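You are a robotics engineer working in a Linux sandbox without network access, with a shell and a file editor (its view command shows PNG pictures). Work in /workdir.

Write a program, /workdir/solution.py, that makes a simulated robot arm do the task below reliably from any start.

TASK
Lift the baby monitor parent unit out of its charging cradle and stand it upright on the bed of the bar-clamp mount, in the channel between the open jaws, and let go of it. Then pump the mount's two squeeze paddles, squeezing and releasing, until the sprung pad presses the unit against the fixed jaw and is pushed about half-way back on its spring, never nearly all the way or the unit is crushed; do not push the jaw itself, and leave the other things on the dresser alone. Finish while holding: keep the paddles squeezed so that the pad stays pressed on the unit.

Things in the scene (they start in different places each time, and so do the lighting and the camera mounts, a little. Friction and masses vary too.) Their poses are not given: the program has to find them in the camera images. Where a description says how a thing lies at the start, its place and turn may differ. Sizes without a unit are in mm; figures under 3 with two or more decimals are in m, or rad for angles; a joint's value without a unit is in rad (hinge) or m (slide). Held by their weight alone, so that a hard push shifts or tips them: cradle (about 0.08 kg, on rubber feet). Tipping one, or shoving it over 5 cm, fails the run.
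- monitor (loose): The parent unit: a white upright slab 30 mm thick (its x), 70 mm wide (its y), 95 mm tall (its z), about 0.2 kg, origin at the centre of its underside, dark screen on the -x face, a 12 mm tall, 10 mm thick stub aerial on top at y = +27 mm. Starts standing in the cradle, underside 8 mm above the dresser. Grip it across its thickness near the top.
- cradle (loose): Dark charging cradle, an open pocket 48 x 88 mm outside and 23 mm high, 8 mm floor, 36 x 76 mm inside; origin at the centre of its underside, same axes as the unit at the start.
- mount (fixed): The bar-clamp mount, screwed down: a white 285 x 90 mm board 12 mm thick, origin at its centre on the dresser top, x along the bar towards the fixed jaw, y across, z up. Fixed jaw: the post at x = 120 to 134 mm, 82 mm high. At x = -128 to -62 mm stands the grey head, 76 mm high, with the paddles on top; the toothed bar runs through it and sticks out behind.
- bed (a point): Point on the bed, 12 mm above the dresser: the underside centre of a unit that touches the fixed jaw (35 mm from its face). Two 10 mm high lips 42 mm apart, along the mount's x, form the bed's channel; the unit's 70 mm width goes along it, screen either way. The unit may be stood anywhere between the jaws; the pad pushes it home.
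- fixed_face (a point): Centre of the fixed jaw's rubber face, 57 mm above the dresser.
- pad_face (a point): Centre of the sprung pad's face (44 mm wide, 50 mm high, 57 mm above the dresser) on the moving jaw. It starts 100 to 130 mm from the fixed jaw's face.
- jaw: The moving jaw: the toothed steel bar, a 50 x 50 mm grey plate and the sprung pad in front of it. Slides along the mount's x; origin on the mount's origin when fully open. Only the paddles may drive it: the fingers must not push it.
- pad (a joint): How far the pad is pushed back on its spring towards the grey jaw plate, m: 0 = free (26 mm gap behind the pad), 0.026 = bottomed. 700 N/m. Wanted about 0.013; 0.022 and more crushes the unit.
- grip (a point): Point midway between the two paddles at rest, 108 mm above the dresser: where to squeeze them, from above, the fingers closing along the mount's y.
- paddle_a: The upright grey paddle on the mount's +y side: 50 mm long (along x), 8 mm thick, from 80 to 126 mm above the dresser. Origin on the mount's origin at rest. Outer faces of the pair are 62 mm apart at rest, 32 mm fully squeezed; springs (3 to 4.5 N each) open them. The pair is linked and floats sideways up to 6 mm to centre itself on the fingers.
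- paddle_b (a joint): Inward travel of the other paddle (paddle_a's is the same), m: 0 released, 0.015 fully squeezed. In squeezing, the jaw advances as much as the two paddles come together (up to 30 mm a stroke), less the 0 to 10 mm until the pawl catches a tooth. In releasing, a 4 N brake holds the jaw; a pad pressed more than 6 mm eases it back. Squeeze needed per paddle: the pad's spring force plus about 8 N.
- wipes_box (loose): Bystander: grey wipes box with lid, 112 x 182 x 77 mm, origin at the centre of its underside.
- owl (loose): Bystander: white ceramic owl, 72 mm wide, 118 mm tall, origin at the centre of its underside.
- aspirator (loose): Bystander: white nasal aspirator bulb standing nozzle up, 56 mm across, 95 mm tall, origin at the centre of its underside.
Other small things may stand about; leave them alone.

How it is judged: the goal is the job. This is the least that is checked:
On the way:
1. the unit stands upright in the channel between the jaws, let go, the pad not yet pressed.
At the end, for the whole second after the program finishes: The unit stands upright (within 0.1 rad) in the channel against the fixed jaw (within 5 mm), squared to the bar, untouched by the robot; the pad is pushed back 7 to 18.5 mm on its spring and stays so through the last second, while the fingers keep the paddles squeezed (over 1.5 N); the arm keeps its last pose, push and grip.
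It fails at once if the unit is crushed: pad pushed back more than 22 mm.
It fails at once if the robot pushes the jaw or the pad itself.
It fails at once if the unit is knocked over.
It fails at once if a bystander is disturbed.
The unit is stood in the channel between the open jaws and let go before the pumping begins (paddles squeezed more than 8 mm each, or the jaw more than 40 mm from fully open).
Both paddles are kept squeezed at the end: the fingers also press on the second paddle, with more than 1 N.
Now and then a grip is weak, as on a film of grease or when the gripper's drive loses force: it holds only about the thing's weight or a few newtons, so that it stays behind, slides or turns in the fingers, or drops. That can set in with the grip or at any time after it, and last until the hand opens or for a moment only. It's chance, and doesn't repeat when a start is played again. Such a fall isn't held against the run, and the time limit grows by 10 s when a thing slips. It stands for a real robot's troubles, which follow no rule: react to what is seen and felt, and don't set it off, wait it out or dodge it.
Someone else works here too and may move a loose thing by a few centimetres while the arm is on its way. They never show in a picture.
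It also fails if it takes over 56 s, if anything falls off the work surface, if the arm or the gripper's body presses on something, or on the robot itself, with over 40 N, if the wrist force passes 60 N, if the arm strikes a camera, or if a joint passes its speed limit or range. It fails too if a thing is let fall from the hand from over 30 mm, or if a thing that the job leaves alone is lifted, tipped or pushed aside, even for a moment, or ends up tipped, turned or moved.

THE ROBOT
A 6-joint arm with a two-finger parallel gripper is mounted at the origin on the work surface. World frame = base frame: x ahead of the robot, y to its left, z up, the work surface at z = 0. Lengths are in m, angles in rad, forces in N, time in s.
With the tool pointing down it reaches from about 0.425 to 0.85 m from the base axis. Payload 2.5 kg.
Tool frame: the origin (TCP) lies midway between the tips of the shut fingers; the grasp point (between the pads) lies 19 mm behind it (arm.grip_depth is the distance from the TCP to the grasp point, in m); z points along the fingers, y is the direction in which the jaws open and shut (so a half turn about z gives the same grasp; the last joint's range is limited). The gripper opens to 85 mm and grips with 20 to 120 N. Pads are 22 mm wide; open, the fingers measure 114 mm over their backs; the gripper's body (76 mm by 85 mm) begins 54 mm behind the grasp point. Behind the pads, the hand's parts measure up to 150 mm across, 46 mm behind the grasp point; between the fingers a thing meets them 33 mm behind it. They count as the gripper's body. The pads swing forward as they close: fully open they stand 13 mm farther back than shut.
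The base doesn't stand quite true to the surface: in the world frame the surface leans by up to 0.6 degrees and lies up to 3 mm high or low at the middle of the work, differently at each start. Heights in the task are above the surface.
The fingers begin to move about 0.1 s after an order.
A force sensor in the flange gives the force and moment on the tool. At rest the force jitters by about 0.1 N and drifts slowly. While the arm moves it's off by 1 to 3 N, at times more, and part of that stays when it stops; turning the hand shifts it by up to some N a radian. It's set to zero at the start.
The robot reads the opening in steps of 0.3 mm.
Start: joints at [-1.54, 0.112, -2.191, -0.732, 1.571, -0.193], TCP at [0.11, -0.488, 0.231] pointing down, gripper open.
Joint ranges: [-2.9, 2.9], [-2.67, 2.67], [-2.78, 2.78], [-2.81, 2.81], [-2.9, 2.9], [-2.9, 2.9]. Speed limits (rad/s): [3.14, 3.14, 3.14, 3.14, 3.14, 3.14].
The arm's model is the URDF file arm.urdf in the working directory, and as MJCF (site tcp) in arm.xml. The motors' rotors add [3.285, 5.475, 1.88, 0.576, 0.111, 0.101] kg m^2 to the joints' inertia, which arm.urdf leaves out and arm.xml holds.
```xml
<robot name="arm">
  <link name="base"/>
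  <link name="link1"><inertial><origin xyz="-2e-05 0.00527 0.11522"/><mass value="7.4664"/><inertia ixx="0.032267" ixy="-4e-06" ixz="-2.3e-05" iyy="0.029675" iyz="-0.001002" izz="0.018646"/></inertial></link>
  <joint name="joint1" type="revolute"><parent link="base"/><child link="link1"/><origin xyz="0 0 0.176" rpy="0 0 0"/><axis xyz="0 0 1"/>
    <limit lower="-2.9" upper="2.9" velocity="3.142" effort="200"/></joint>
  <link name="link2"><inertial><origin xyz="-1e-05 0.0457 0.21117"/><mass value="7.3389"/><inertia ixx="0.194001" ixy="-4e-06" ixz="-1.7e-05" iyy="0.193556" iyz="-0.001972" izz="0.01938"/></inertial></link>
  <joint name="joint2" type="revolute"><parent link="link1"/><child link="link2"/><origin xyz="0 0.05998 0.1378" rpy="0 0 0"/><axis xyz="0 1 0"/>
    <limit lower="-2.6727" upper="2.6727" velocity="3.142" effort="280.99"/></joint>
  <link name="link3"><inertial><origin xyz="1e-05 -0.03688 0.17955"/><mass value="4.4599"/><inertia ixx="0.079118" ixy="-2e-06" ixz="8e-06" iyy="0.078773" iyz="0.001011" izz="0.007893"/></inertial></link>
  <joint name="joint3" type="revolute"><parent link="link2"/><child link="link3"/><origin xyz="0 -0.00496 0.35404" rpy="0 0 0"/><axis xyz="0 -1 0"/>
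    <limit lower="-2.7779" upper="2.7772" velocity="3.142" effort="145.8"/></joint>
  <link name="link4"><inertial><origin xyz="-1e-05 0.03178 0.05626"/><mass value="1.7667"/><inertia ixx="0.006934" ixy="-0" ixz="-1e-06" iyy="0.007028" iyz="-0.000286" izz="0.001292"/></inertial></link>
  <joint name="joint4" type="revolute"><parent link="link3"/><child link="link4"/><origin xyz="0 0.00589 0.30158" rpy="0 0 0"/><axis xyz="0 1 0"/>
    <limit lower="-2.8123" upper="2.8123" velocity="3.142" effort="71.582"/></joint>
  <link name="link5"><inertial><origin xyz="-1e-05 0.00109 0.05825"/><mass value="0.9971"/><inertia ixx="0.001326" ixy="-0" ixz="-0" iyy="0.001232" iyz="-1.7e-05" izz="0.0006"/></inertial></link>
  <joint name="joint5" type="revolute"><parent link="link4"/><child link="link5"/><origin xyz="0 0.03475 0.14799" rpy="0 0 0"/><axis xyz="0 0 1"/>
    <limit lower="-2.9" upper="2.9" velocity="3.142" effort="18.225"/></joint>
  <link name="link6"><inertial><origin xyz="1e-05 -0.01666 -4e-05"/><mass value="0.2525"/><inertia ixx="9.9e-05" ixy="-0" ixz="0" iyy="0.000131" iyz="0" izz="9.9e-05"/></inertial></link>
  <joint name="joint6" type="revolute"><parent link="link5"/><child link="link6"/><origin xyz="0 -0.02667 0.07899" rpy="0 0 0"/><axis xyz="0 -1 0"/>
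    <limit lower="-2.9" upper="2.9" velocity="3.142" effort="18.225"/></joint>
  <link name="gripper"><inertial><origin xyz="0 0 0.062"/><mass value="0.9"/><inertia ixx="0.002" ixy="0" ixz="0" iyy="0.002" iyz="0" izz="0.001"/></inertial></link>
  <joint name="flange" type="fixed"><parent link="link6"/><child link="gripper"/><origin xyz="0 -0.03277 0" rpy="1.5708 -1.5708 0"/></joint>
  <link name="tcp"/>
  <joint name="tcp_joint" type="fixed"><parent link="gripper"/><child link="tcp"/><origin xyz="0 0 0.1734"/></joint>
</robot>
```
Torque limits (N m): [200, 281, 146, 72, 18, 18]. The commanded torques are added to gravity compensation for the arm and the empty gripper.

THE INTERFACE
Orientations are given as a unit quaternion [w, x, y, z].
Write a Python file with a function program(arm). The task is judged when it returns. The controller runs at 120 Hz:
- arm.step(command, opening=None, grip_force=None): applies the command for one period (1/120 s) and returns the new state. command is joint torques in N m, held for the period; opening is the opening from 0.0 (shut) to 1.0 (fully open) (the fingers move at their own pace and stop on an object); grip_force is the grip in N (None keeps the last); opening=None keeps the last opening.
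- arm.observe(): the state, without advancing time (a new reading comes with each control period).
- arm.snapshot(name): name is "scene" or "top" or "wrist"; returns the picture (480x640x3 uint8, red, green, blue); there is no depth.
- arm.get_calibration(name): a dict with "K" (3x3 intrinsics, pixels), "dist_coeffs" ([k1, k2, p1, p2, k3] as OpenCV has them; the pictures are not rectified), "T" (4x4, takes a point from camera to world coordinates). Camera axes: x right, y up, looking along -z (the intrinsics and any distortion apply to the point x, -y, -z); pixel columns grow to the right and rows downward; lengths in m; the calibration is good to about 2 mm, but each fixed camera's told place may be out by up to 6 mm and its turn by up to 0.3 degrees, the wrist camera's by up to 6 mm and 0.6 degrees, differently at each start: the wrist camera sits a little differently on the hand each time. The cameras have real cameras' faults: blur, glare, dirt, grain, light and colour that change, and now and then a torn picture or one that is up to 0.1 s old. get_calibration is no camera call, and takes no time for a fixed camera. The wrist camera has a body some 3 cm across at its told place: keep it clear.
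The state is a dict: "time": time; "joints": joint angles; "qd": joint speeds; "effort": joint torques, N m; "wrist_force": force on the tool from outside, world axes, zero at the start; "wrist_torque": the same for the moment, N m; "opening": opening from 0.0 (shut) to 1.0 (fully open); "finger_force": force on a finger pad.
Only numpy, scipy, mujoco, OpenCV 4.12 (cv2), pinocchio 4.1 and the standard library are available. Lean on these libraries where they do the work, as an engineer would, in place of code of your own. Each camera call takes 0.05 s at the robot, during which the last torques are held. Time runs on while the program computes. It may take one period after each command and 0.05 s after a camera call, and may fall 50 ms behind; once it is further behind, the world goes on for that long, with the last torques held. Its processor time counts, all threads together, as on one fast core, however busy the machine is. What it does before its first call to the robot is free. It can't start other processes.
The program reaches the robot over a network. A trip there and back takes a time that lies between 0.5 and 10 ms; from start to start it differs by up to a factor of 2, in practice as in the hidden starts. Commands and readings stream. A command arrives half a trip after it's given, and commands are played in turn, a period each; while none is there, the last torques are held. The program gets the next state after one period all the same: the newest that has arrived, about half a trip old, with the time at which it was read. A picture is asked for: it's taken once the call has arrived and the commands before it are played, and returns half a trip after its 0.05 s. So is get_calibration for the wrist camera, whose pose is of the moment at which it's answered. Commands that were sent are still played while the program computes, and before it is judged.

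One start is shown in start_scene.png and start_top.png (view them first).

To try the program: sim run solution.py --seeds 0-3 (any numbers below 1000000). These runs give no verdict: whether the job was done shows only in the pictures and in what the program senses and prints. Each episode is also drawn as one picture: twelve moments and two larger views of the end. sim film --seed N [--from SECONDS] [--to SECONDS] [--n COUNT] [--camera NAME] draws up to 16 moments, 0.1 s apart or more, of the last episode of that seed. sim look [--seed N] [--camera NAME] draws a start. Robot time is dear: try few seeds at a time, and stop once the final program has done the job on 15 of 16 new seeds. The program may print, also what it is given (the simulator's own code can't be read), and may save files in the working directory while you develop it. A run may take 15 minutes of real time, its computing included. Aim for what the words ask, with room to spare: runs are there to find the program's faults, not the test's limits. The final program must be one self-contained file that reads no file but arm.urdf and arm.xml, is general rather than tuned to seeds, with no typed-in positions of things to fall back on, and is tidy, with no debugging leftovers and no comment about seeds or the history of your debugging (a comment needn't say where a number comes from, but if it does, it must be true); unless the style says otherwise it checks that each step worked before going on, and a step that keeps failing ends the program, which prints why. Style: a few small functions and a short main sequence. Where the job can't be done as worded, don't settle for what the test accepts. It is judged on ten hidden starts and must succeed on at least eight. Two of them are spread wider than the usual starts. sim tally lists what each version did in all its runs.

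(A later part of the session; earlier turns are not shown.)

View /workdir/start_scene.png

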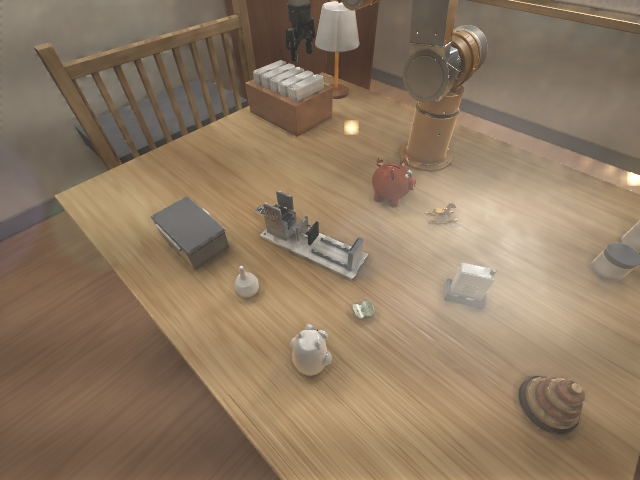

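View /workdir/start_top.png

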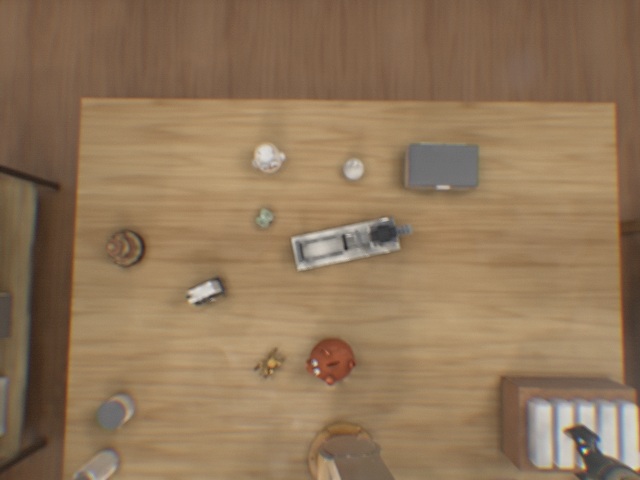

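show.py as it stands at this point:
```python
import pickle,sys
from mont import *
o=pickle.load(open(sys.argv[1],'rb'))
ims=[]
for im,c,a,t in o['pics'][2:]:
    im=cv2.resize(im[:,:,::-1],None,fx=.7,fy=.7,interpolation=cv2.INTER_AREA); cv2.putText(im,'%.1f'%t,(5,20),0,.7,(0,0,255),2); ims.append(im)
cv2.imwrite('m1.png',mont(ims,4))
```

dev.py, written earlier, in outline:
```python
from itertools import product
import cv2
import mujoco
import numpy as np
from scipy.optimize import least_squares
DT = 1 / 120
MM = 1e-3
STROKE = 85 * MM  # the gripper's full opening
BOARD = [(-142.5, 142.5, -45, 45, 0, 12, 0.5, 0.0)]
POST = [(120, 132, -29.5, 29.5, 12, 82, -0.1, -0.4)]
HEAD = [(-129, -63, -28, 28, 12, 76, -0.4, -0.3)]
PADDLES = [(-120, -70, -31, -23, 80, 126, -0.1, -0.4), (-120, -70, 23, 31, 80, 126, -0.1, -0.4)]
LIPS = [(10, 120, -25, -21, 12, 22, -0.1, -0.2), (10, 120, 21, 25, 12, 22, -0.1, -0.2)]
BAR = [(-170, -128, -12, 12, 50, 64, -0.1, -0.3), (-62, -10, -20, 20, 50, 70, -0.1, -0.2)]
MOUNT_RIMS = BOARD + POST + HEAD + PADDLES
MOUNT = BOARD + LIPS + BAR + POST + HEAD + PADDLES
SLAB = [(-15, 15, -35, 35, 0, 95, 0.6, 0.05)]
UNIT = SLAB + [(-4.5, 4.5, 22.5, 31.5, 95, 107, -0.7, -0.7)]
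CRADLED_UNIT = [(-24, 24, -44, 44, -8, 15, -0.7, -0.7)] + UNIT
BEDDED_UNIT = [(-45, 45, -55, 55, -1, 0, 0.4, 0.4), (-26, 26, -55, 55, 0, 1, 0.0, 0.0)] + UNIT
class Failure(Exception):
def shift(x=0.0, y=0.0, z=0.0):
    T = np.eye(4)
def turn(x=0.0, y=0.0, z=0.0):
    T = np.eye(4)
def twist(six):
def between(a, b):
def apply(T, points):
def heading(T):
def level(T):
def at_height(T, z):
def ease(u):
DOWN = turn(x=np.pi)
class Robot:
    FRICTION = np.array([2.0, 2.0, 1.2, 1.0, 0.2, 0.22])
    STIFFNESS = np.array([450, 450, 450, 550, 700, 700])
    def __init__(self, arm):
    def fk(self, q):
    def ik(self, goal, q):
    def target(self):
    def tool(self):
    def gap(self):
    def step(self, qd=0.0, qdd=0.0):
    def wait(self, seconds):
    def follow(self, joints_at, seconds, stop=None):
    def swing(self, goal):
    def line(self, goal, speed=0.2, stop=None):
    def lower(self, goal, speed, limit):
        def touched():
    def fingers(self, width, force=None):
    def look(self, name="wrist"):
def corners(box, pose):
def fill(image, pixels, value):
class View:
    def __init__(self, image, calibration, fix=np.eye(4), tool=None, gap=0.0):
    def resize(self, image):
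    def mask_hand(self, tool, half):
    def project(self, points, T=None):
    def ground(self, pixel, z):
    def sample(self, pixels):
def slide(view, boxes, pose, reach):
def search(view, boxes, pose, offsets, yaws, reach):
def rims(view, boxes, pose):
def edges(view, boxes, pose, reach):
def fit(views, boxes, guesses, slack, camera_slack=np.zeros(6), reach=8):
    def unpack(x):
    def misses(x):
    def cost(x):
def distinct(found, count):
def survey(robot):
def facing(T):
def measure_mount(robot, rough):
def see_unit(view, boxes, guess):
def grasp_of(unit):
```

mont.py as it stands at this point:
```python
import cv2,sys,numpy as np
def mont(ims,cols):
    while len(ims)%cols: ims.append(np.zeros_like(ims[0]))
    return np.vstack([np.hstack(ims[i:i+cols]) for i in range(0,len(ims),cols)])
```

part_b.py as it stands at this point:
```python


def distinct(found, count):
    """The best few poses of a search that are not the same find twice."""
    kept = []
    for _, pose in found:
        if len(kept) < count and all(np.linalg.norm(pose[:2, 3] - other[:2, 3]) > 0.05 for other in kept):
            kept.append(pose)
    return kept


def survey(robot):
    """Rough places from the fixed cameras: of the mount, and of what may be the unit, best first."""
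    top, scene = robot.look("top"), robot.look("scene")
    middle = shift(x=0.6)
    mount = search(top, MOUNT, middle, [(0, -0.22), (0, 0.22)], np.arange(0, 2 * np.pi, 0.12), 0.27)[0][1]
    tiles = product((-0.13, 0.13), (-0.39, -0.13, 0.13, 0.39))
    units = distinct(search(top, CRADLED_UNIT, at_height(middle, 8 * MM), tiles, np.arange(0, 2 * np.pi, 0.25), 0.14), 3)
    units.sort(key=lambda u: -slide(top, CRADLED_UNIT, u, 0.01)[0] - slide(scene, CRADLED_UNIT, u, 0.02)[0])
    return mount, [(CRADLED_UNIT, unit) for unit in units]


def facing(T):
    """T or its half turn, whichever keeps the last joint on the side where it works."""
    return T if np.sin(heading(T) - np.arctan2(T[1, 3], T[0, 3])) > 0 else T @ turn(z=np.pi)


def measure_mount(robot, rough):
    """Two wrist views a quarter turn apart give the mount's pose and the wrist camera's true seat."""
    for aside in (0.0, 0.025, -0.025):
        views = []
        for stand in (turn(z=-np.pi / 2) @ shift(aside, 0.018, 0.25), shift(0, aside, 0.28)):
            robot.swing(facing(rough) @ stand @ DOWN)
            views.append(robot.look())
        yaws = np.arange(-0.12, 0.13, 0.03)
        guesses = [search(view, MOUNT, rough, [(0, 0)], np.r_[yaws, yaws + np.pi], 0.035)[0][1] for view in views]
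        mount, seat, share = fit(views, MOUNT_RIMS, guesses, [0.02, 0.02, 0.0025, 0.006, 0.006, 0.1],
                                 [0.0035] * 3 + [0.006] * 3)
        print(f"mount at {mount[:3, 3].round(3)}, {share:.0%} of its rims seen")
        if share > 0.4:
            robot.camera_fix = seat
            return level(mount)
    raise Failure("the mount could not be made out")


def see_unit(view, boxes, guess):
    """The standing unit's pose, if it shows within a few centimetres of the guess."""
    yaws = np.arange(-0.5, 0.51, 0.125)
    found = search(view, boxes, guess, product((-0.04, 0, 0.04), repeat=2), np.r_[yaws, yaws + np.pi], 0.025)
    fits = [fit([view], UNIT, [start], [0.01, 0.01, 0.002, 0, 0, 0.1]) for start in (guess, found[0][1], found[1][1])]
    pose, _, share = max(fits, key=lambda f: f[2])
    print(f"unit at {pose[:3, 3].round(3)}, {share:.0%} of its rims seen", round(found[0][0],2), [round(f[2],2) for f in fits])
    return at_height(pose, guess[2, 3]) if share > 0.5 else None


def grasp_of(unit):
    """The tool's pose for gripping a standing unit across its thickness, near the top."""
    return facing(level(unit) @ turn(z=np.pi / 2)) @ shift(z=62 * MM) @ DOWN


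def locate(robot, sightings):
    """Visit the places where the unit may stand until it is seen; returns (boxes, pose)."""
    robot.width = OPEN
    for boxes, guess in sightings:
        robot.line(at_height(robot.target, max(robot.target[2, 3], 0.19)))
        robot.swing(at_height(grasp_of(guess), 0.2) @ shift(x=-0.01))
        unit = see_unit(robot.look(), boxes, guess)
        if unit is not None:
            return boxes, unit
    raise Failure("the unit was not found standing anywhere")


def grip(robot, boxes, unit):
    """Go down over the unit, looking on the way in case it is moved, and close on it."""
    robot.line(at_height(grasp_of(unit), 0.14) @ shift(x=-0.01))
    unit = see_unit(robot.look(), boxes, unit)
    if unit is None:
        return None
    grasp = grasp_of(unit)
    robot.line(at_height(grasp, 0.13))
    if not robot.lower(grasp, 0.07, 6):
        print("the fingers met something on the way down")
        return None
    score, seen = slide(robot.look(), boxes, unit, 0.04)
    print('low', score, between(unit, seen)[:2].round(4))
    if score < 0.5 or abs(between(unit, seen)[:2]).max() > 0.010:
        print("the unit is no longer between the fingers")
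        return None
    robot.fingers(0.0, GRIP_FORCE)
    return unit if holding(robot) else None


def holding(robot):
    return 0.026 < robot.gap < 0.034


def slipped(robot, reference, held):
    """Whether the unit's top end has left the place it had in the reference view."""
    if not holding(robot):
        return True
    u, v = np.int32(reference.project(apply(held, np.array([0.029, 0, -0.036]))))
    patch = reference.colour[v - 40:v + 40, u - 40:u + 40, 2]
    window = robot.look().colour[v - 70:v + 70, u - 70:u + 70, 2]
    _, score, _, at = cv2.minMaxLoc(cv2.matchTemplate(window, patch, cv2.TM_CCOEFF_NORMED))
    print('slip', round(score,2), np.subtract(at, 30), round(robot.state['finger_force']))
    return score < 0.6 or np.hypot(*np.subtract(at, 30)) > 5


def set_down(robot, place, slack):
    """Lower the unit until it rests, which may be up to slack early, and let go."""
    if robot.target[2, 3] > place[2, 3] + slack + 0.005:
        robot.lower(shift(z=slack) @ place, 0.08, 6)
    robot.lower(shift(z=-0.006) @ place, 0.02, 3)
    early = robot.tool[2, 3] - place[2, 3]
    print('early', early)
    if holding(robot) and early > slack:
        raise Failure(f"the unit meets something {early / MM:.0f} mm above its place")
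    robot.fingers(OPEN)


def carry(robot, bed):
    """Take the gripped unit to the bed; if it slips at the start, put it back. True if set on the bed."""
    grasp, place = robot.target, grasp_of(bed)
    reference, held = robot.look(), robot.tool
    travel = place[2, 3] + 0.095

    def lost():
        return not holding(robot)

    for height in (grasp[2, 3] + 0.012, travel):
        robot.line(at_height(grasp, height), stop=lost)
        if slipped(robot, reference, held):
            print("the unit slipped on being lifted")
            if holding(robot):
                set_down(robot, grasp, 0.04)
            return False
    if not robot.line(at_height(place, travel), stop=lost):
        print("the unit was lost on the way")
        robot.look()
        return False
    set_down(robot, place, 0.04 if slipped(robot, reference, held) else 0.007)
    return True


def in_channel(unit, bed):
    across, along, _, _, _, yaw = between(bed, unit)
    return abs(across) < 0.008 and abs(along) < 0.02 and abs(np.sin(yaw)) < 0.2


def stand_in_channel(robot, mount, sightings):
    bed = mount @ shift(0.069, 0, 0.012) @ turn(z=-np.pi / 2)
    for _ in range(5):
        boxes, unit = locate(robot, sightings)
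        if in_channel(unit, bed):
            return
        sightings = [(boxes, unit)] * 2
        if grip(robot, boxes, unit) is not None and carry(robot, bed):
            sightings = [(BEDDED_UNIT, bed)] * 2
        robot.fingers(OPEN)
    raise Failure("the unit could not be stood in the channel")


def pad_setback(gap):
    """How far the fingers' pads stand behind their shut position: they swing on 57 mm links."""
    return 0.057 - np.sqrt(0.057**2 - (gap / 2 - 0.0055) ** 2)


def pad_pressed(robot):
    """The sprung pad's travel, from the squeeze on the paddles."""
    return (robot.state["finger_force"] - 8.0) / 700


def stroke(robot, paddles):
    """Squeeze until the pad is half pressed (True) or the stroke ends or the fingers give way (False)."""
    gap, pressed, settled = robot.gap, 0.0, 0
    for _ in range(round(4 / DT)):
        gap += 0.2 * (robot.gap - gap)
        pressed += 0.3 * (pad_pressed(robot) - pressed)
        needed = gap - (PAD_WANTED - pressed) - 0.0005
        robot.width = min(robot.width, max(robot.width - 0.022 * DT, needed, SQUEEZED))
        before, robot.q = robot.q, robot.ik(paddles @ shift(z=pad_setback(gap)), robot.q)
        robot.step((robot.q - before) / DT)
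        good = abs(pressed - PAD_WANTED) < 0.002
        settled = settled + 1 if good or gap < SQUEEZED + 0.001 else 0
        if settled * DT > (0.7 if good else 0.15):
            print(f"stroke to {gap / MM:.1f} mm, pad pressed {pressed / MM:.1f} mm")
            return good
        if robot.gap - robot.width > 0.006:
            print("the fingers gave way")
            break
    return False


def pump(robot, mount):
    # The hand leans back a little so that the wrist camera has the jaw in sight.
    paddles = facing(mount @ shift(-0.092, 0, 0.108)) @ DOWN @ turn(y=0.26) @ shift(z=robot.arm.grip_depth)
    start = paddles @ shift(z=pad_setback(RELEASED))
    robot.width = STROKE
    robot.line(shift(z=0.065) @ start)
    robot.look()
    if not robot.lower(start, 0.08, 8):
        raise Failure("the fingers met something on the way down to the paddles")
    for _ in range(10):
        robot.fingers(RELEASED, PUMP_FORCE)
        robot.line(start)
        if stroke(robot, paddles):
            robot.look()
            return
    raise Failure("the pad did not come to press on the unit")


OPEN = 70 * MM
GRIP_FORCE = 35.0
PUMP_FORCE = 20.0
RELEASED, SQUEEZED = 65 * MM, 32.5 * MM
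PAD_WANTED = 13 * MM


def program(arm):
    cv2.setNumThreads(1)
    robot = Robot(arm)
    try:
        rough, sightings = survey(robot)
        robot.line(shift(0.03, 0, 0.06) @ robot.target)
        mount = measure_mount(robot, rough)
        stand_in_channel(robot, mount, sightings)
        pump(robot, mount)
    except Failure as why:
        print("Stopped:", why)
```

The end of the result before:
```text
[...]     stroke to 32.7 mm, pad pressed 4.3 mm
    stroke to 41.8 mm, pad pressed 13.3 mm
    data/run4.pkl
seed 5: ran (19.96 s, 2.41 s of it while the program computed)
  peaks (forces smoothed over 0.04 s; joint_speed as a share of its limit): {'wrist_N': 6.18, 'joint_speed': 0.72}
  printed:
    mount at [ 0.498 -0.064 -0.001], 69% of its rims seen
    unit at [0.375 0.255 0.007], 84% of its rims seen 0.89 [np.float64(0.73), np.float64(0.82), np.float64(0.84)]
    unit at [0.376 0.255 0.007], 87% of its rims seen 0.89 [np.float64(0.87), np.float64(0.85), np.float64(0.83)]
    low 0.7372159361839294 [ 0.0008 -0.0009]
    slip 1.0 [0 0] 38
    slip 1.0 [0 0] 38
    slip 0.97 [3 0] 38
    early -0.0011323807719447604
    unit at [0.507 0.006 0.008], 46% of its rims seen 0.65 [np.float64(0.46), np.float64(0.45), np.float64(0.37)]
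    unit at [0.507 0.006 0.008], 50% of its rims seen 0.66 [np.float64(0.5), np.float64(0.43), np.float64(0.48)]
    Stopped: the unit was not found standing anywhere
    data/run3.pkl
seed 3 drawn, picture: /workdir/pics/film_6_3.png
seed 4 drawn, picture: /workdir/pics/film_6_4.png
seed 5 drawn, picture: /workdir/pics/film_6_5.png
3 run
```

```bash
cd /workdir; python show.py data/run3.pkl; cp m1.png m2.png;  python show.py data/run4.pkl; python -c "
import pickle,numpy as np
np.set_printoptions(precision=1,suppress=True,linewidth=170)
o=pickle.load(open('data/run4.pkl','rb'))
for op,f,s in o['steps'][::12]:
  if s['time']>19: print('%.2f %.1f %.1f %.1f'%(s['time'],op*85,s['opening']*85,s['finger_force']),s['wrist_force'])
"
```

View /workdir/m1.png

View /workdir/m2.png

```text
19.08 65.0 79.6 0.0 [5.6 1.4 0.6]
19.18 65.0 66.1 0.0 [5.2 2.  0.2]
19.28 65.0 65.1 0.0 [5.3 1.5 0.3]
19.38 65.0 65.1 0.0 [5.3 1.5 0.5]
19.48 65.0 65.1 0.0 [5.5 1.5 0.5]
19.58 63.4 65.1 0.0 [5.3 1.6 0.2]
19.68 61.2 63.4 0.0 [5.4 1.7 0.6]
19.78 59.0 61.4 3.3 [4.8 1.5 1.3]
19.88 56.8 59.4 3.9 [5.3 0.3 0.1]
19.98 54.6 57.0 7.0 [ 6.7  0.9 -2.9]
20.08 52.4 55.0 7.5 [ 7.7  0.4 -5.3]
20.18 50.2 52.6 7.7 [ 3.3  1.  -2.3]
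20.28 48.0 50.6 7.8 [ 7.   1.  -6.5]
20.38 45.8 48.2 7.7 [ 6.7  1.7 -8.3]
20.48 43.6 46.2 7.9 [ 6.8  2.2 -9. ]
20.58 41.4 43.9 8.0 [  6.5   2.7 -10.5]
20.68 39.2 41.8 8.1 [  6.2   3.2 -11.9]
20.78 36.9 39.5 8.2 [  6.5   4.  -13.3]
20.88 34.7 37.5 8.4 [  6.4   4.6 -14.3]
20.98 32.5 35.1 8.5 [  6.3   5.1 -15.1]
21.08 32.5 33.1 9.4 [  5.8   5.5 -16.6]
21.18 32.5 32.7 8.9 [  5.1   6.1 -15. ]
21.28 65.0 32.7 8.9 [  4.8   6.5 -15.3]
21.38 65.0 36.1 0.2 [ 4.1  3.1 -1.5]
21.48 65.0 50.6 0.0 [5.2 2.4 0.7]
21.58 65.0 64.4 0.0 [4.6 2.1 1.2]
21.68 65.0 65.1 0.0 [5.1 2.4 0.8]
21.78 65.0 65.1 0.0 [5.7 1.3 2.2]
21.88 65.0 65.1 0.0 [ 4.6  2.3 -1.3]
21.98 63.4 65.1 0.0 [5.4 1.8 1.1]
22.08 61.2 63.4 0.0 [5.3 1.8 1.1]
22.18 59.0 61.4 0.4 [ 6.5  4.1 -0.1]
22.28 56.8 59.4 3.3 [ 5.7  2.5 -5.2]
22.38 54.6 57.0 2.9 [ 5.9  1.7 -5.3]
22.48 52.4 54.7 4.3 [ 5.4  1.5 -6.6]
22.58 50.2 52.6 8.0 [ 4.9  0.7 -7.6]
22.68 48.0 50.6 8.0 [ 4.5  0.9 -8.7]
22.78 45.8 48.2 8.5 [ 3.9  1.1 -9.7]
22.88 43.6 46.2 8.5 [  4.3   1.6 -10.2]
22.98 41.4 43.9 8.6 [  4.7   2.5 -11.7]
23.08 39.2 41.8 8.8 [  4.4   3.7 -12.3]
23.18 36.9 39.5 8.9 [  4.6   4.5 -13.3]
23.28 34.7 37.5 9.0 [  4.9   5.1 -13.9]
23.38 32.5 35.1 9.6 [  4.6   5.3 -15.5]
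23.48 32.5 33.1 11.0 [  4.6   6.1 -15.9]
23.58 32.5 32.7 11.0 [  4.9   6.2 -17.3]
23.68 65.0 32.7 11.0 [  4.7   6.9 -17.6]
23.78 65.0 35.1 1.9 [ 2.9  4.3 -5.4]
23.88 65.0 49.6 6.9 [ 4.9 -1.7 -0.8]
23.98 65.0 63.8 0.2 [ 3.9  1.  -0.7]
24.08 65.0 65.1 0.0 [5.1 1.7 0.6]
24.18 65.0 65.1 0.0 [6.4 1.6 2.1]
24.28 65.0 65.1 0.0 [ 5.2  2.5 -1.5]
24.38 63.5 65.1 0.0 [5.4 1.9 1. ]
24.48 61.3 63.8 0.0 [5.8 1.6 0.2]
24.58 59.1 61.7 3.2 [4.8 1.7 0.5]
24.68 56.9 59.4 2.8 [ 5.7  2.4 -3.4]
24.78 54.7 57.4 7.0 [ 5.8  1.  -6. ]
24.88 52.5 55.0 8.2 [ 6.6  0.5 -7.9]
24.98 50.3 53.0 9.9 [ 6.3  0.5 -9.3]
25.08 48.1 50.6 11.6 [  5.6   0.8 -10.5]
25.18 45.9 48.6 13.1 [  5.4   0.7 -11.5]
25.28 43.7 46.6 14.6 [  5.2   1.5 -12.6]
25.38 42.3 44.2 16.0 [  5.3   2.  -13.4]
25.48 41.9 42.5 16.9 [  6.1   3.  -15.7]
25.58 41.7 42.2 17.0 [  5.9   4.  -15.9]
25.68 41.6 41.8 17.2 [  6.    4.6 -17.4]
25.78 41.4 41.8 17.4 [  6.1   5.4 -18.6]
25.88 41.4 41.8 17.3 [  6.2   5.6 -19.5]
25.98 41.4 41.8 17.3 [  6.1   6.2 -20.2]
26.08 41.4 41.8 17.3 [  6.4   6.9 -21. ]
26.18 41.4 41.8 17.3 [  6.5   7.1 -22.1]
```

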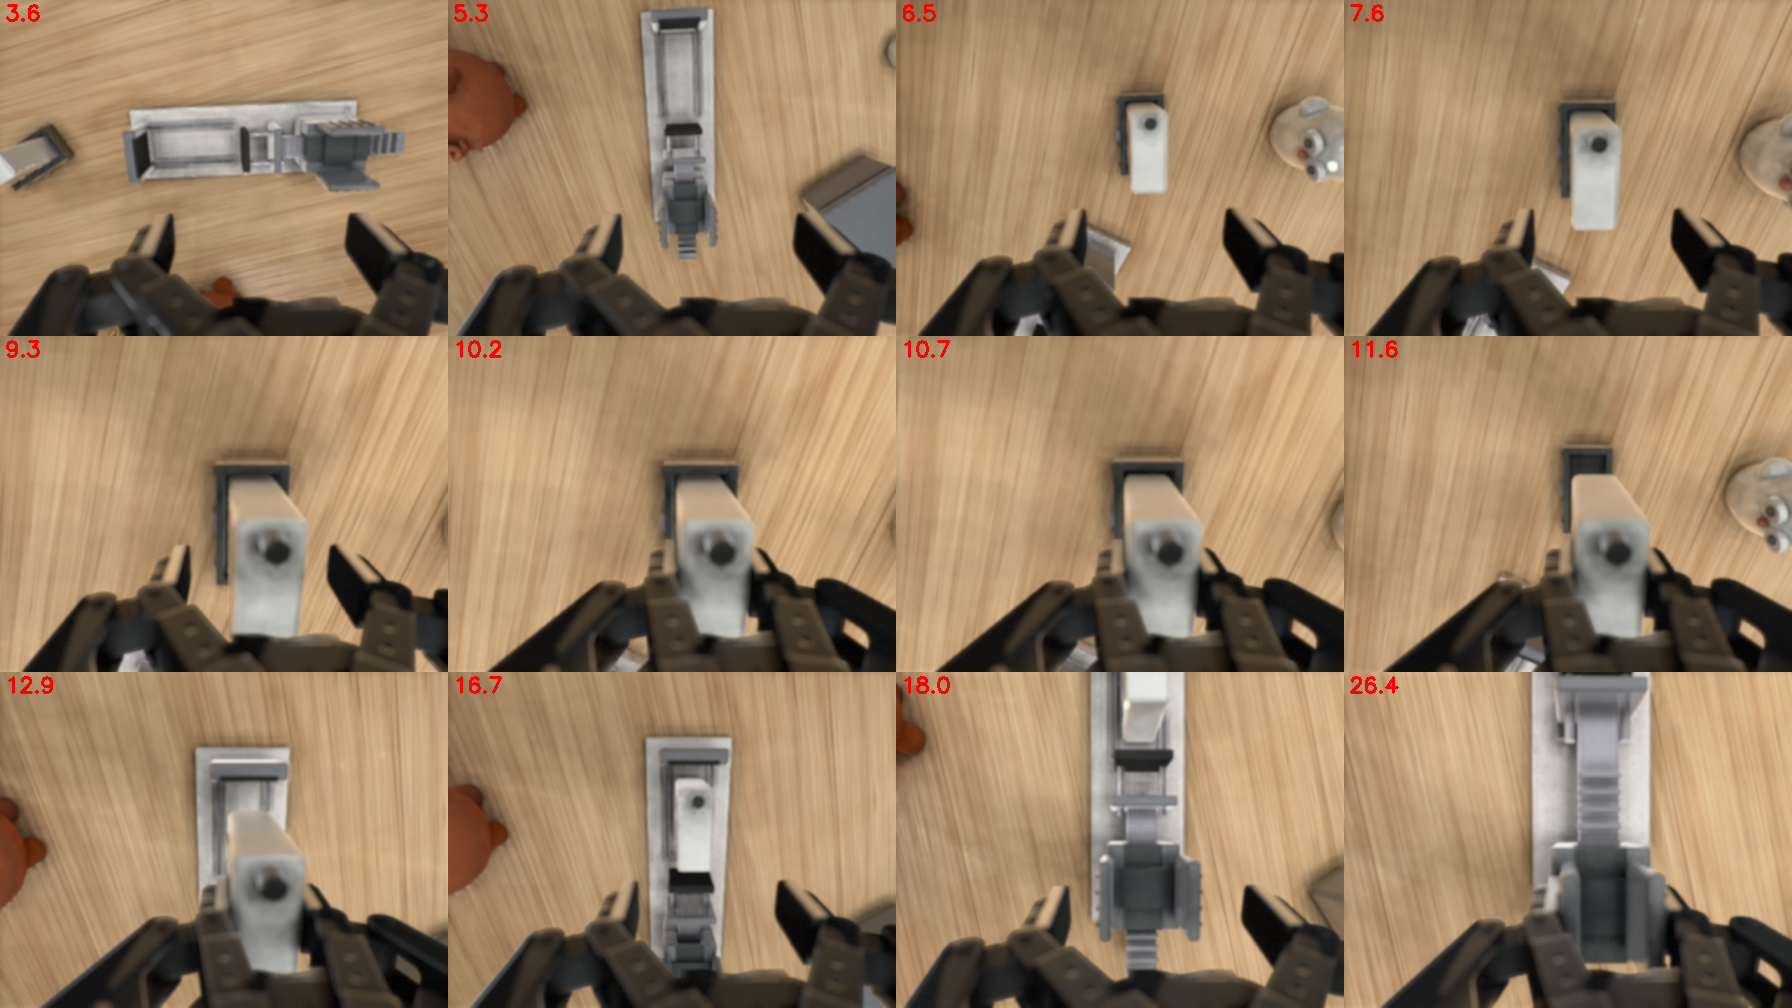

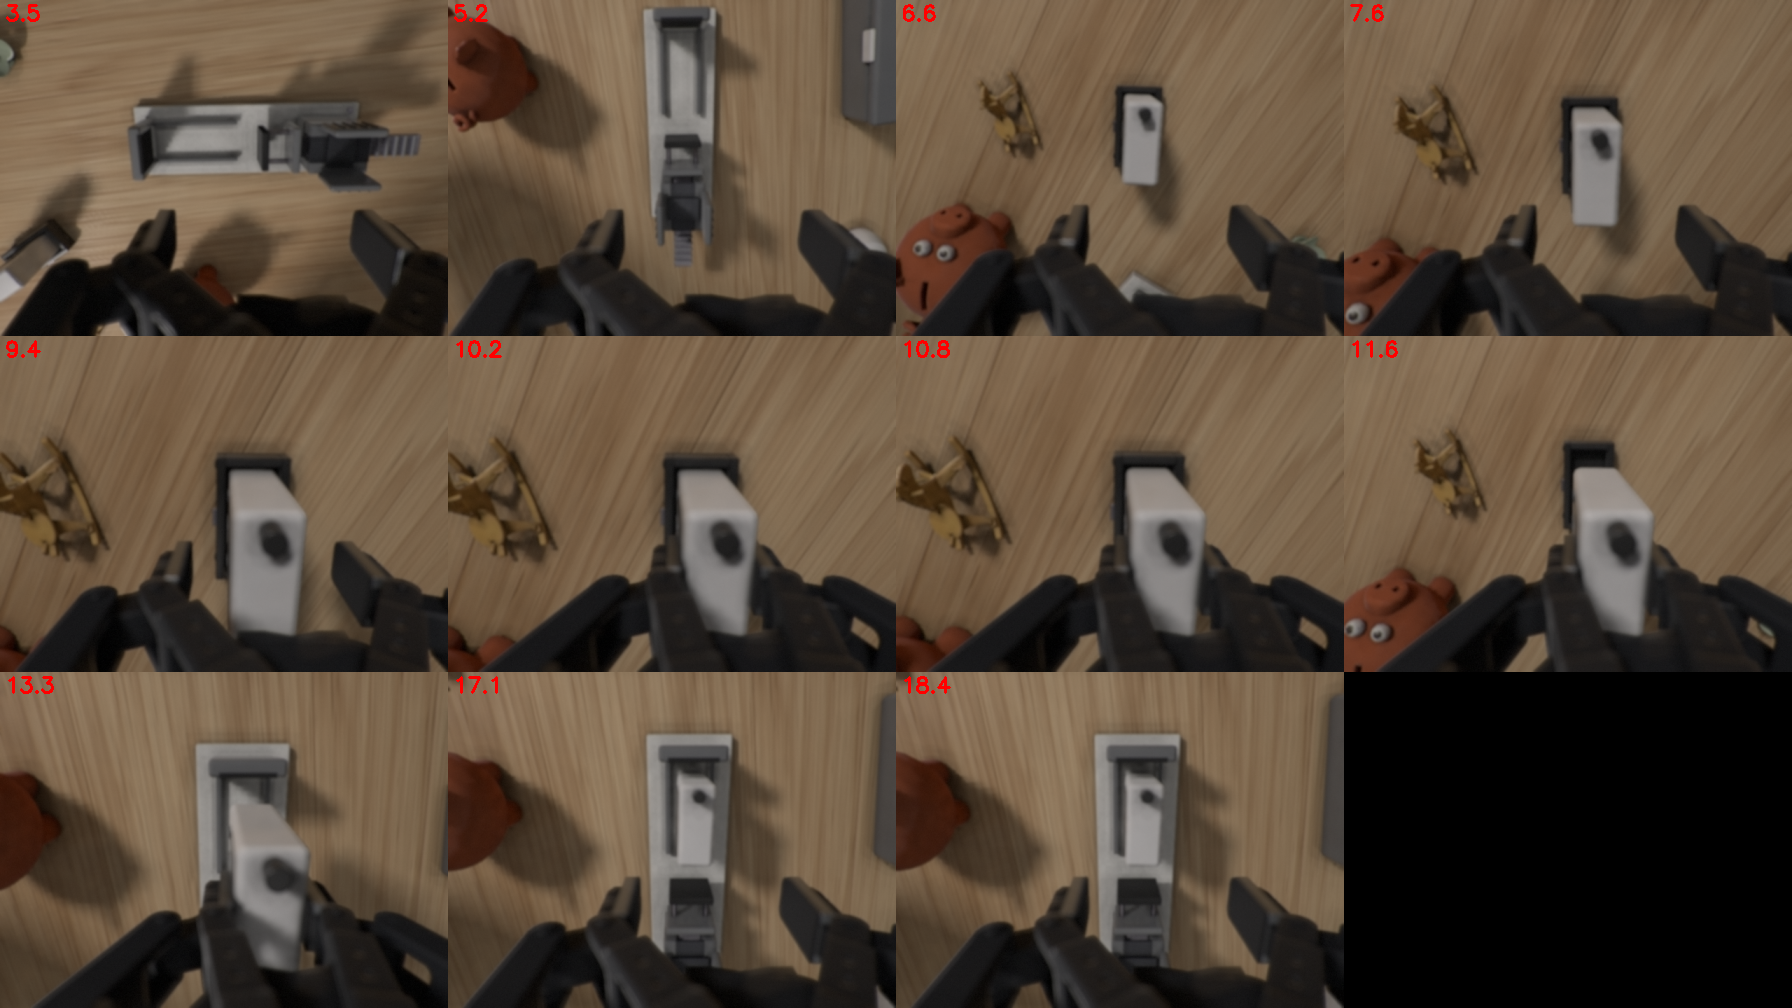

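```bash
cd /workdir; cat > t3.py <<'E'
from dev import *
import pickle,time,sys
np.set_printoptions(precision=3,suppress=True,linewidth=170); cv2.setNumThreads(1)
for n in (3,4,5):
    o=pickle.load(open(f'data/run{n}.pkl','rb'))
    V=[View(im,c,*a) for im,c,a,t in o['pics']]
    rough=search(V[0], MOUNT, shift(.6), [(0, -0.22), (0, 0.22)], np.arange(0, 2 * np.pi, 0.12), 0.27)[0][1]
    g=[search(v,MOUNT,rough,[(0,0)],np.arange(-.12,.13,.03),.035)[0] for v in V[2:4]]
    print('flip',[(round(a[0],2),round(search(v,MOUNT,rough@turn(z=np.pi),[(0,0)],np.arange(-.12,.13,.03),.06)[0][0],2)) for a,v in zip(g+[slide(V[0],MOUNT,rough,.01)],V[2:4]+V[:1])])
    mount,_,_=fit(V[2:4],MOUNT_RIMS,[x[1] for x in g],[.02,.02,.0025,.006,.006,.1],[.0035]*3+[.006]*3)
    bed = mount @ shift(0.069, 0, 0.012) @ turn(z=-np.pi / 2)
    for i in (3,11):
        u,_,sh=fit([V[i]],UNIT,[bed],[0.01, 0.01, 0.002, 0, 0, 0.1])
        print(i,sh,slide(V[i],BEDDED_UNIT,bed,.003)[0],V[i].sample(V[i].project(apply(u,np.array([[[0,27,107],[0,0,95],[0,-27,95]]])*MM)))[0,:,2],between(bed,u)*1e3)
    for i in (-2,-1):
        v=V[i]; xs=np.arange(-55,50,.25)
        P=np.stack([xs*MM,0*xs,0*xs+.082],1)
        c=np.mean([v.sample(v.project(apply(mount,P+[0,y*MM,0]))[None])[0] for y in (-21,-20,-19,19,20,21)],0).mean(1)
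        d=np.gradient(c)*40; a=abs(d); k=np.flatnonzero((a[1:-1]>a[2:])&(a[1:-1]>=a[:-2])&(a[1:-1]>.5))+1
        print(i,[(float(xs[j]),round(float(d[j]),1)) for j in k], v.project(apply(mount,np.array([.03,0,.082]))))
    cv2.imwrite(f'f{n}.png',o['pics'][-1][0][:,:,::-1])
from mont import *
cv2.imwrite('m1.png',mont([cv2.resize(cv2.imread(f'f{n}.png')[:240,200:520],None,fx=3,fy=3) for n in (4,5)],2))
E
python t3.py
```

View /workdir/m1.png

```text
flip [(0.79, 0.55), (0.84, 0.67), (0.89, 0.71)]
3 0.391304347826087 0.5561710596084595 [1.011 1.879 1.888] [ 0.441 -0.698 -0.598  0.    -0.     8.605]
11 0.4782608695652174 0.5814028978347778 [0.579 1.888 1.899] [  1.067   2.159  -2.358   0.     -0.    -45.268]
-2 [(-49.5, 0.8), (8.25, 0.8), (9.0, 0.7), (9.75, 0.6), (10.75, 0.6), (11.5, 0.8), (12.25, 0.8), (36.5, -0.8)] [347.453 269.824]
-1 [(-49.5, 0.8), (8.25, 0.8), (9.0, 0.7), (9.75, 0.6), (10.75, 0.7), (11.5, 0.8), (12.5, 0.8), (36.25, -0.8)] [347.357 269.814]
flip [(0.85, 0.67), (0.86, 0.69), (0.9, 0.77)]
3 0.7282608695652174 0.6760350465774536 [1.161 1.619 1.589] [-1.029  4.738  0.71   0.     0.    -7.552]
11 0.7065217391304348 0.6802703142166138 [0.513 1.844 1.97 ] [ 0.636 -2.556 -0.172  0.     0.     2.191]
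-2 [(-36.5, 0.7), (-33.25, -2.0), (-25.5, 1.3), (-4.0, -1.0), (-3.5, -1.0), (-0.25, -0.8), (7.75, 2.2)] [355.383  67.206]
-1 [(-6.0, 1.3), (21.0, -0.6), (23.25, 0.6), (30.75, -0.8)] [370.9     4.265]
flip [(0.86, 0.66), (0.87, 0.7), (0.85, 0.67)]
3 0.6304347826086957 0.669257640838623 [1.159 1.431 1.512] [ 0.297  5.553 -0.063 -0.     0.    -1.228]
11 0.5978260869565217 0.6871964931488037 [0.553 1.754 1.831] [ 0.025  0.077 -2.243 -0.     0.    14.493]
-2 [(-48.75, -0.5), (-39.5, 0.8), (-16.25, -1.4), (-6.5, 2.5)] [354.439  70.329]
-1 [(20.5, 0.7), (27.5, -0.6), (30.25, -0.6)] [368.321  10.568]
```

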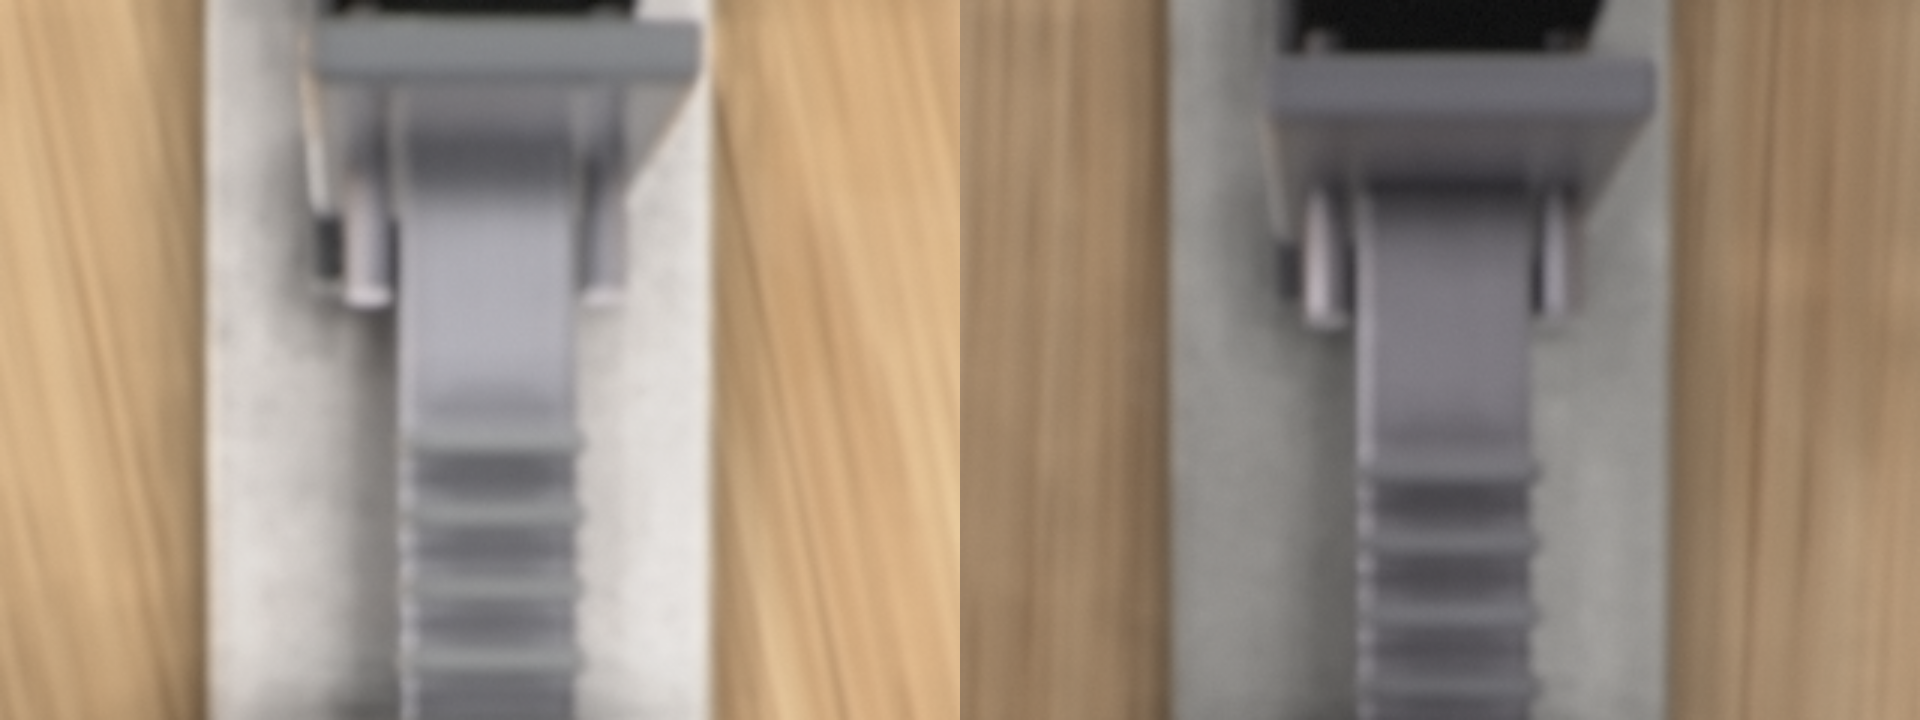

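```bash
cd /workdir; python - <<'E'
s=open('part_b.py').read()
def rep(a,b):
    global s
    assert a in s,a
    s=s.replace(a,b)
rep("np.sin(heading(T) - np.arctan2(T[1, 3], T[0, 3])) > 0","np.cos(heading(T) - np.arctan2(T[1, 3], T[0, 3]) - 1.18) > 0")
rep('''def see_unit(''','''def aerial_contrast(view, unit):
    """How much brighter the top is round the aerial than the aerial, at whichever end that is."""
    spots = np.array([[(0, 27, 107), (-11, 25, 97), (11, 25, 97), (0, 14, 97)]]) * [[[1, 1, 1]], [[1, -1, 1]]]
    blue = view.sample(view.project(apply(unit, spots * MM)))[..., 2]
    return max(np.median(blue[:, 1:], axis=1) / blue[:, 0])


def see_unit(''')
rep("np.r_[yaws, yaws + np.pi], 0.025)","yaws, 0.025)")
rep('''    pose, _, share = max(fits, key=lambda f: f[2])
''','''    print([round(float(aerial_contrast(view,f[0])),2) for f in fits])
    fits = [f for f in fits if aerial_contrast(view, f[0]) > 1.15]
    if not fits:
        return None
    pose, _, share = max(fits, key=lambda f: f[2])
''')
rep("[round(f[2],2) for f in fits]","[round(float(f[2]),2) for f in fits]")
rep("share > 0.5","share > 0.4")
rep("0.2) @ shift(x=-0.01))","0.19) @ CAMERA_ABOVE)")
rep("0.14) @ shift(x=-0.01))","0.14) @ CAMERA_ABOVE)")
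rep("OPEN = 70","CAMERA_ABOVE = shift(-0.015, 0.018)\nOPEN = 70")
rep("turn(y=0.26)","turn(y=0.35)")
rep('''settled = robot.gap, 0.0, 0
''','''settled = robot.gap, 0.0, 0
    rest, give = np.mean([s["wrist_force"] for s in robot.wait(0.1)], axis=0), np.zeros(3)
''')
rep('''        before, robot.q = robot.q, robot.ik(paddles @ shift(z=pad_setback(gap)), robot.q)''','''        give += 0.0005 * DT * (robot.state["wrist_force"] - rest)
        before, robot.q = robot.q, robot.ik(shift(*give) @ paddles @ shift(z=pad_setback(gap)), robot.q)''')
rep('''            robot.look()
            return
''','''            return check_jaw(robot, mount)
''')
rep('''def pump(''','''def check_jaw(robot, mount):
    """With the unit against the fixed jaw, the plate's front is at x = 16 mm plus the pad's travel."""
    view = robot.look()
    xs = np.arange(-20, 45, 0.5) * MM
    strip = np.array([[(x, y * MM, 0.082) for x in xs] for y in range(-8, 9, 2)])
    light = np.log(view.sample(view.project(apply(mount, strip))).mean((0, 2)))
    front = xs[3 + np.argmax(light[:-6] - light[6:])]
    print(f"pad pressed {pad_pressed(robot) / MM:.1f} mm as felt, {front / MM - 16:.1f} mm as seen")


def pump(''')
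open('part_b.py','w').write(s)
E
cat part_a.py part_b.py rec.py > dev.py; sim run dev.py --seeds 5-12
```

```text
seed 5: ran (30.87 s, 1.97 s of it while the program computed)
  peaks (forces smoothed over 0.04 s; joint_speed as a share of its limit): {'wrist_N': 12.93, 'joint_speed': 0.72}
  printed:
    mount at [ 0.498 -0.063 -0.001], 68% of its rims seen
    [3.28, 3.44, 3.44]
    unit at [0.374 0.256 0.008], 78% of its rims seen 0.87 [0.71, 0.76, 0.78]
    [3.64, 3.64, 3.63]
    unit at [0.375 0.256 0.007], 90% of its rims seen 0.88 [0.9, 0.9, 0.87]
    low 0.729175865650177 [ 0.     -0.0009]
    slip 1.0 [0 0] 37
    slip 1.0 [0 0] 37
    slip 0.95 [3 0] 38
    early -0.0009613329952895544
    [2.78, 1.74, 1.7]
    unit at [0.507 0.007 0.01 ], 59% of its rims seen 0.67 [0.59, 0.55, 0.58]
    stroke to 32.7 mm, pad pressed 0.5 mm
    stroke to 32.7 mm, pad pressed 1.0 mm
    stroke to 32.7 mm, pad pressed 4.2 mm
    stroke to 41.8 mm, pad pressed 13.3 mm
    pad pressed 13.3 mm as felt, 13.0 mm as seen
    data/run9.pkl
seed 6: ran (26.25 s, 1.87 s of it while the program computed)
  peaks (forces smoothed over 0.04 s; joint_speed as a share of its limit): {'wrist_N': 15.98, 'joint_speed': 0.72}
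  printed:
    mount at [ 0.529 -0.068  0.003], 64% of its rims seen
    [1.35, 2.32, 1.83]
    unit at [0.481 0.254 0.007], 72% of its rims seen 0.88 [0.5, 0.72, 0.63]
    [1.47, 1.47, 1.48]
    unit at [0.483 0.255 0.008], 74% of its rims seen 0.89 [0.67, 0.67, 0.74]
    low 0.7113686203956604 [ 0.     -0.0008]
    slip 1.0 [0 0] 37
    slip 1.0 [ 0 -1] 37
    slip 0.92 [-1 -3] 37
    early -0.0037316921138901005
    [2.69, 1.14, 0.99]
    unit at [0.535 0.001 0.013], 71% of its rims seen 0.69 [0.71]
    stroke to 32.7 mm, pad pressed 1.1 mm
    stroke to 32.7 mm, pad pressed 13.1 mm
    pad pressed 13.1 mm as felt, 12.5 mm as seen
    data/run6.pkl
seed 7: ran (28.75 s, 1.85 s of it while the program computed)
  peaks (forces smoothed over 0.04 s; joint_speed as a share of its limit): {'wrist_N': 18.35, 'joint_speed': 0.72}
  printed:
    mount at [ 0.595 -0.083  0.   ], 62% of its rims seen
    [0.99, 2.77, 2.77]
    unit at [0.39  0.19  0.009], 89% of its rims seen 0.94 [0.89, 0.89]
    [2.18, 2.18, 2.18]
    unit at [0.39  0.188 0.008], 84% of its rims seen 0.91 [0.83, 0.84, 0.83]
    low 0.8326548933982849 [-0.0008  0.0008]
    slip 1.0 [0 0] 36
    slip 1.0 [0 0] 36
    slip 0.98 [0 0] 36
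    early -0.001405252191186937
    [2.3, 0.93, 0.92]
    unit at [ 0.604 -0.013  0.01 ], 61% of its rims seen 0.76 [0.61]
    stroke to 32.7 mm, pad pressed 0.6 mm
    stroke to 32.7 mm, pad pressed 1.3 mm
    stroke to 32.7 mm, pad pressed 13.1 mm
    pad pressed 13.1 mm as felt, 11.0 mm as seen
    data/run7.pkl
seed 8: ran (25.8 s, 1.84 s of it while the program computed)
  peaks (forces smoothed over 0.04 s; joint_speed as a share of its limit): {'wrist_N': 14.91, 'joint_speed': 0.72}
  printed:
    mount at [ 0.484 -0.009  0.001], 69% of its rims seen
    [2.47, 2.46, 2.46]
    unit at [0.41  0.235 0.009], 85% of its rims seen 0.92 [0.84, 0.84, 0.85]
    [2.64, 2.64, 2.64]
    unit at [0.409 0.237 0.008], 84% of its rims seen 0.91 [0.84, 0.84, 0.84]
    low 0.7612878084182739 [ 0.0001 -0.0026]
    slip 1.0 [0 0] 39
    slip 0.99 [0 0] 39
    slip 0.97 [0 0] 39
    early -0.0009312405286377723
    [1.82, 1.05, 0.98]
    unit at [0.476 0.057 0.01 ], 89% of its rims seen 0.74 [0.89]
    stroke to 32.7 mm, pad pressed 1.1 mm
    stroke to 32.7 mm, pad pressed 13.1 mm
    pad pressed 13.1 mm as felt, 9.0 mm as seen
    data/run8.pkl
seed 9: ran (30.33 s, 1.76 s of it while the program computed)
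  peaks (forces smoothed over 0.04 s; joint_speed as a share of its limit): {'wrist_N': 17.15, 'joint_speed': 0.72}
  printed:
    mount at [ 0.47  -0.173  0.001], 69% of its rims seen
    [0.99, 3.04, 3.03]
    unit at [0.54  0.385 0.006], 87% of its rims seen 0.88 [0.87, 0.83]
    [3.07, 3.07, 3.07]
    unit at [0.54  0.385 0.006], 82% of its rims seen 0.88 [0.82, 0.82, 0.8]
    low 0.7584066390991211 [ 0.     -0.0008]
    slip 1.0 [0 0] 36
    slip 1.0 [0 0] 36
    slip 0.54 [-10  -1] 36
    early 0.0011187431288821603
    [2.19, 1.09, 1.06]
    unit at [ 0.462 -0.106  0.011], 74% of its rims seen 0.74 [0.74]
    stroke to 32.7 mm, pad pressed 0.6 mm
    stroke to 32.7 mm, pad pressed 4.3 mm
    stroke to 41.8 mm, pad pressed 13.4 mm
    pad pressed 13.4 mm as felt, 10.5 mm as seen
    data/run12.pkl
seed 10: ran (28.09 s, 1.76 s of it while the program computed)
  peaks (forces smoothed over 0.04 s; joint_speed as a share of its limit): {'wrist_N': 14.98, 'joint_speed': 0.72}
  printed:
    mount at [ 0.525 -0.122 -0.001], 63% of its rims seen
    [3.34, 3.34, 3.34]
    unit at [0.47  0.224 0.008], 87% of its rims seen 0.93 [0.87, 0.86, 0.86]
    [3.48, 3.48, 3.47]
    unit at [0.47  0.224 0.009], 86% of its rims seen 0.93 [0.86, 0.85, 0.85]
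    low 0.8181114196777344 [ 0.0001 -0.0017]
    slip 1.0 [0 0] 38
    slip 1.0 [-1  0] 38
    slip 0.96 [-2  0] 38
    early -0.0009021005581997532
    [3.25, 1.25, 0.96]
    unit at [ 0.538 -0.055  0.011], 65% of its rims seen 0.73 [0.65, 0.43]
    stroke to 32.7 mm, pad pressed 0.6 mm
    stroke to 32.7 mm, pad pressed 4.3 mm
    stroke to 41.8 mm, pad pressed 13.4 mm
    pad pressed 13.4 mm as felt, 11.5 mm as seen
    data/run10.pkl
seed 11: ran (31.27 s, 1.84 s of it while the program computed)
  peaks (forces smoothed over 0.04 s; joint_speed as a share of its limit): {'wrist_N': 13.25, 'joint_speed': 0.72}
  printed:
    mount at [ 0.478 -0.143 -0.002], 64% of its rims seen
    [1.61, 2.6, 2.6]
    unit at [0.402 0.162 0.006], 87% of its rims seen 0.9 [0.66, 0.87, 0.87]
    [2.18, 2.18, 2.18]
    unit at [0.402 0.162 0.006], 75% of its rims seen 0.9 [0.74, 0.75, 0.74]
    low 0.7697404623031616 [ 0.     -0.0009]
    slip 1.0 [0 0] 40
    slip 0.99 [0 0] 40
    slip 0.85 [-9  1] 39
    early 0.002662594805987073
    [2.14, 1.1, 1.13]
    unit at [ 0.494 -0.077  0.01 ], 79% of its rims seen 0.72 [0.79]
    stroke to 32.7 mm, pad pressed 0.6 mm
    stroke to 32.7 mm, pad pressed 1.0 mm
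    stroke to 32.7 mm, pad pressed 4.2 mm
    stroke to 41.8 mm, pad pressed 13.3 mm
    pad pressed 13.3 mm as felt, 12.5 mm as seen
    data/run11.pkl
seed 12: ran (28.99 s, 1.92 s of it while the program computed)
  peaks (forces smoothed over 0.04 s; joint_speed as a share of its limit): {'wrist_N': 17.82, 'joint_speed': 0.72}
  printed:
    mount at [ 0.615 -0.092  0.002], 67% of its rims seen
    [1.02, 3.25, 3.24]
    unit at [0.564 0.325 0.005], 92% of its rims seen 0.86 [0.92, 0.92]
    [3.29, 3.29, 3.27]
    unit at [0.564 0.327 0.006], 77% of its rims seen 0.86 [0.77, 0.77, 0.74]
    low 0.755174458026886 [0. 0.]
    slip 0.97 [-1  1] 41
    slip 0.99 [0 1] 41
    slip 0.99 [1 1] 41
    early -0.00041631847389786425
    [3.37, 1.05, 1.14]
    unit at [ 0.628 -0.027  0.015], 71% of its rims seen 0.73 [0.71]
    stroke to 32.7 mm, pad pressed 0.6 mm
    stroke to 32.7 mm, pad pressed 1.2 mm
    stroke to 32.7 mm, pad pressed 13.1 mm
    pad pressed 13.1 mm as felt, 11.0 mm as seen
    data/run13.pkl
seed 5 drawn, picture: /workdir/pics/film_14_5.png
seed 6 drawn, picture: /workdir/pics/film_14_6.png
seed 7 drawn, picture: /workdir/pics/film_14_7.png
seed 8 drawn, picture: /workdir/pics/film_14_8.png
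seed 9 drawn, picture: /workdir/pics/film_14_9.png
seed 10 drawn, picture: /workdir/pics/film_14_10.png
seed 11 drawn, picture: /workdir/pics/film_14_11.png
seed 12 drawn, picture: /workdir/pics/film_14_12.png
8 run
```

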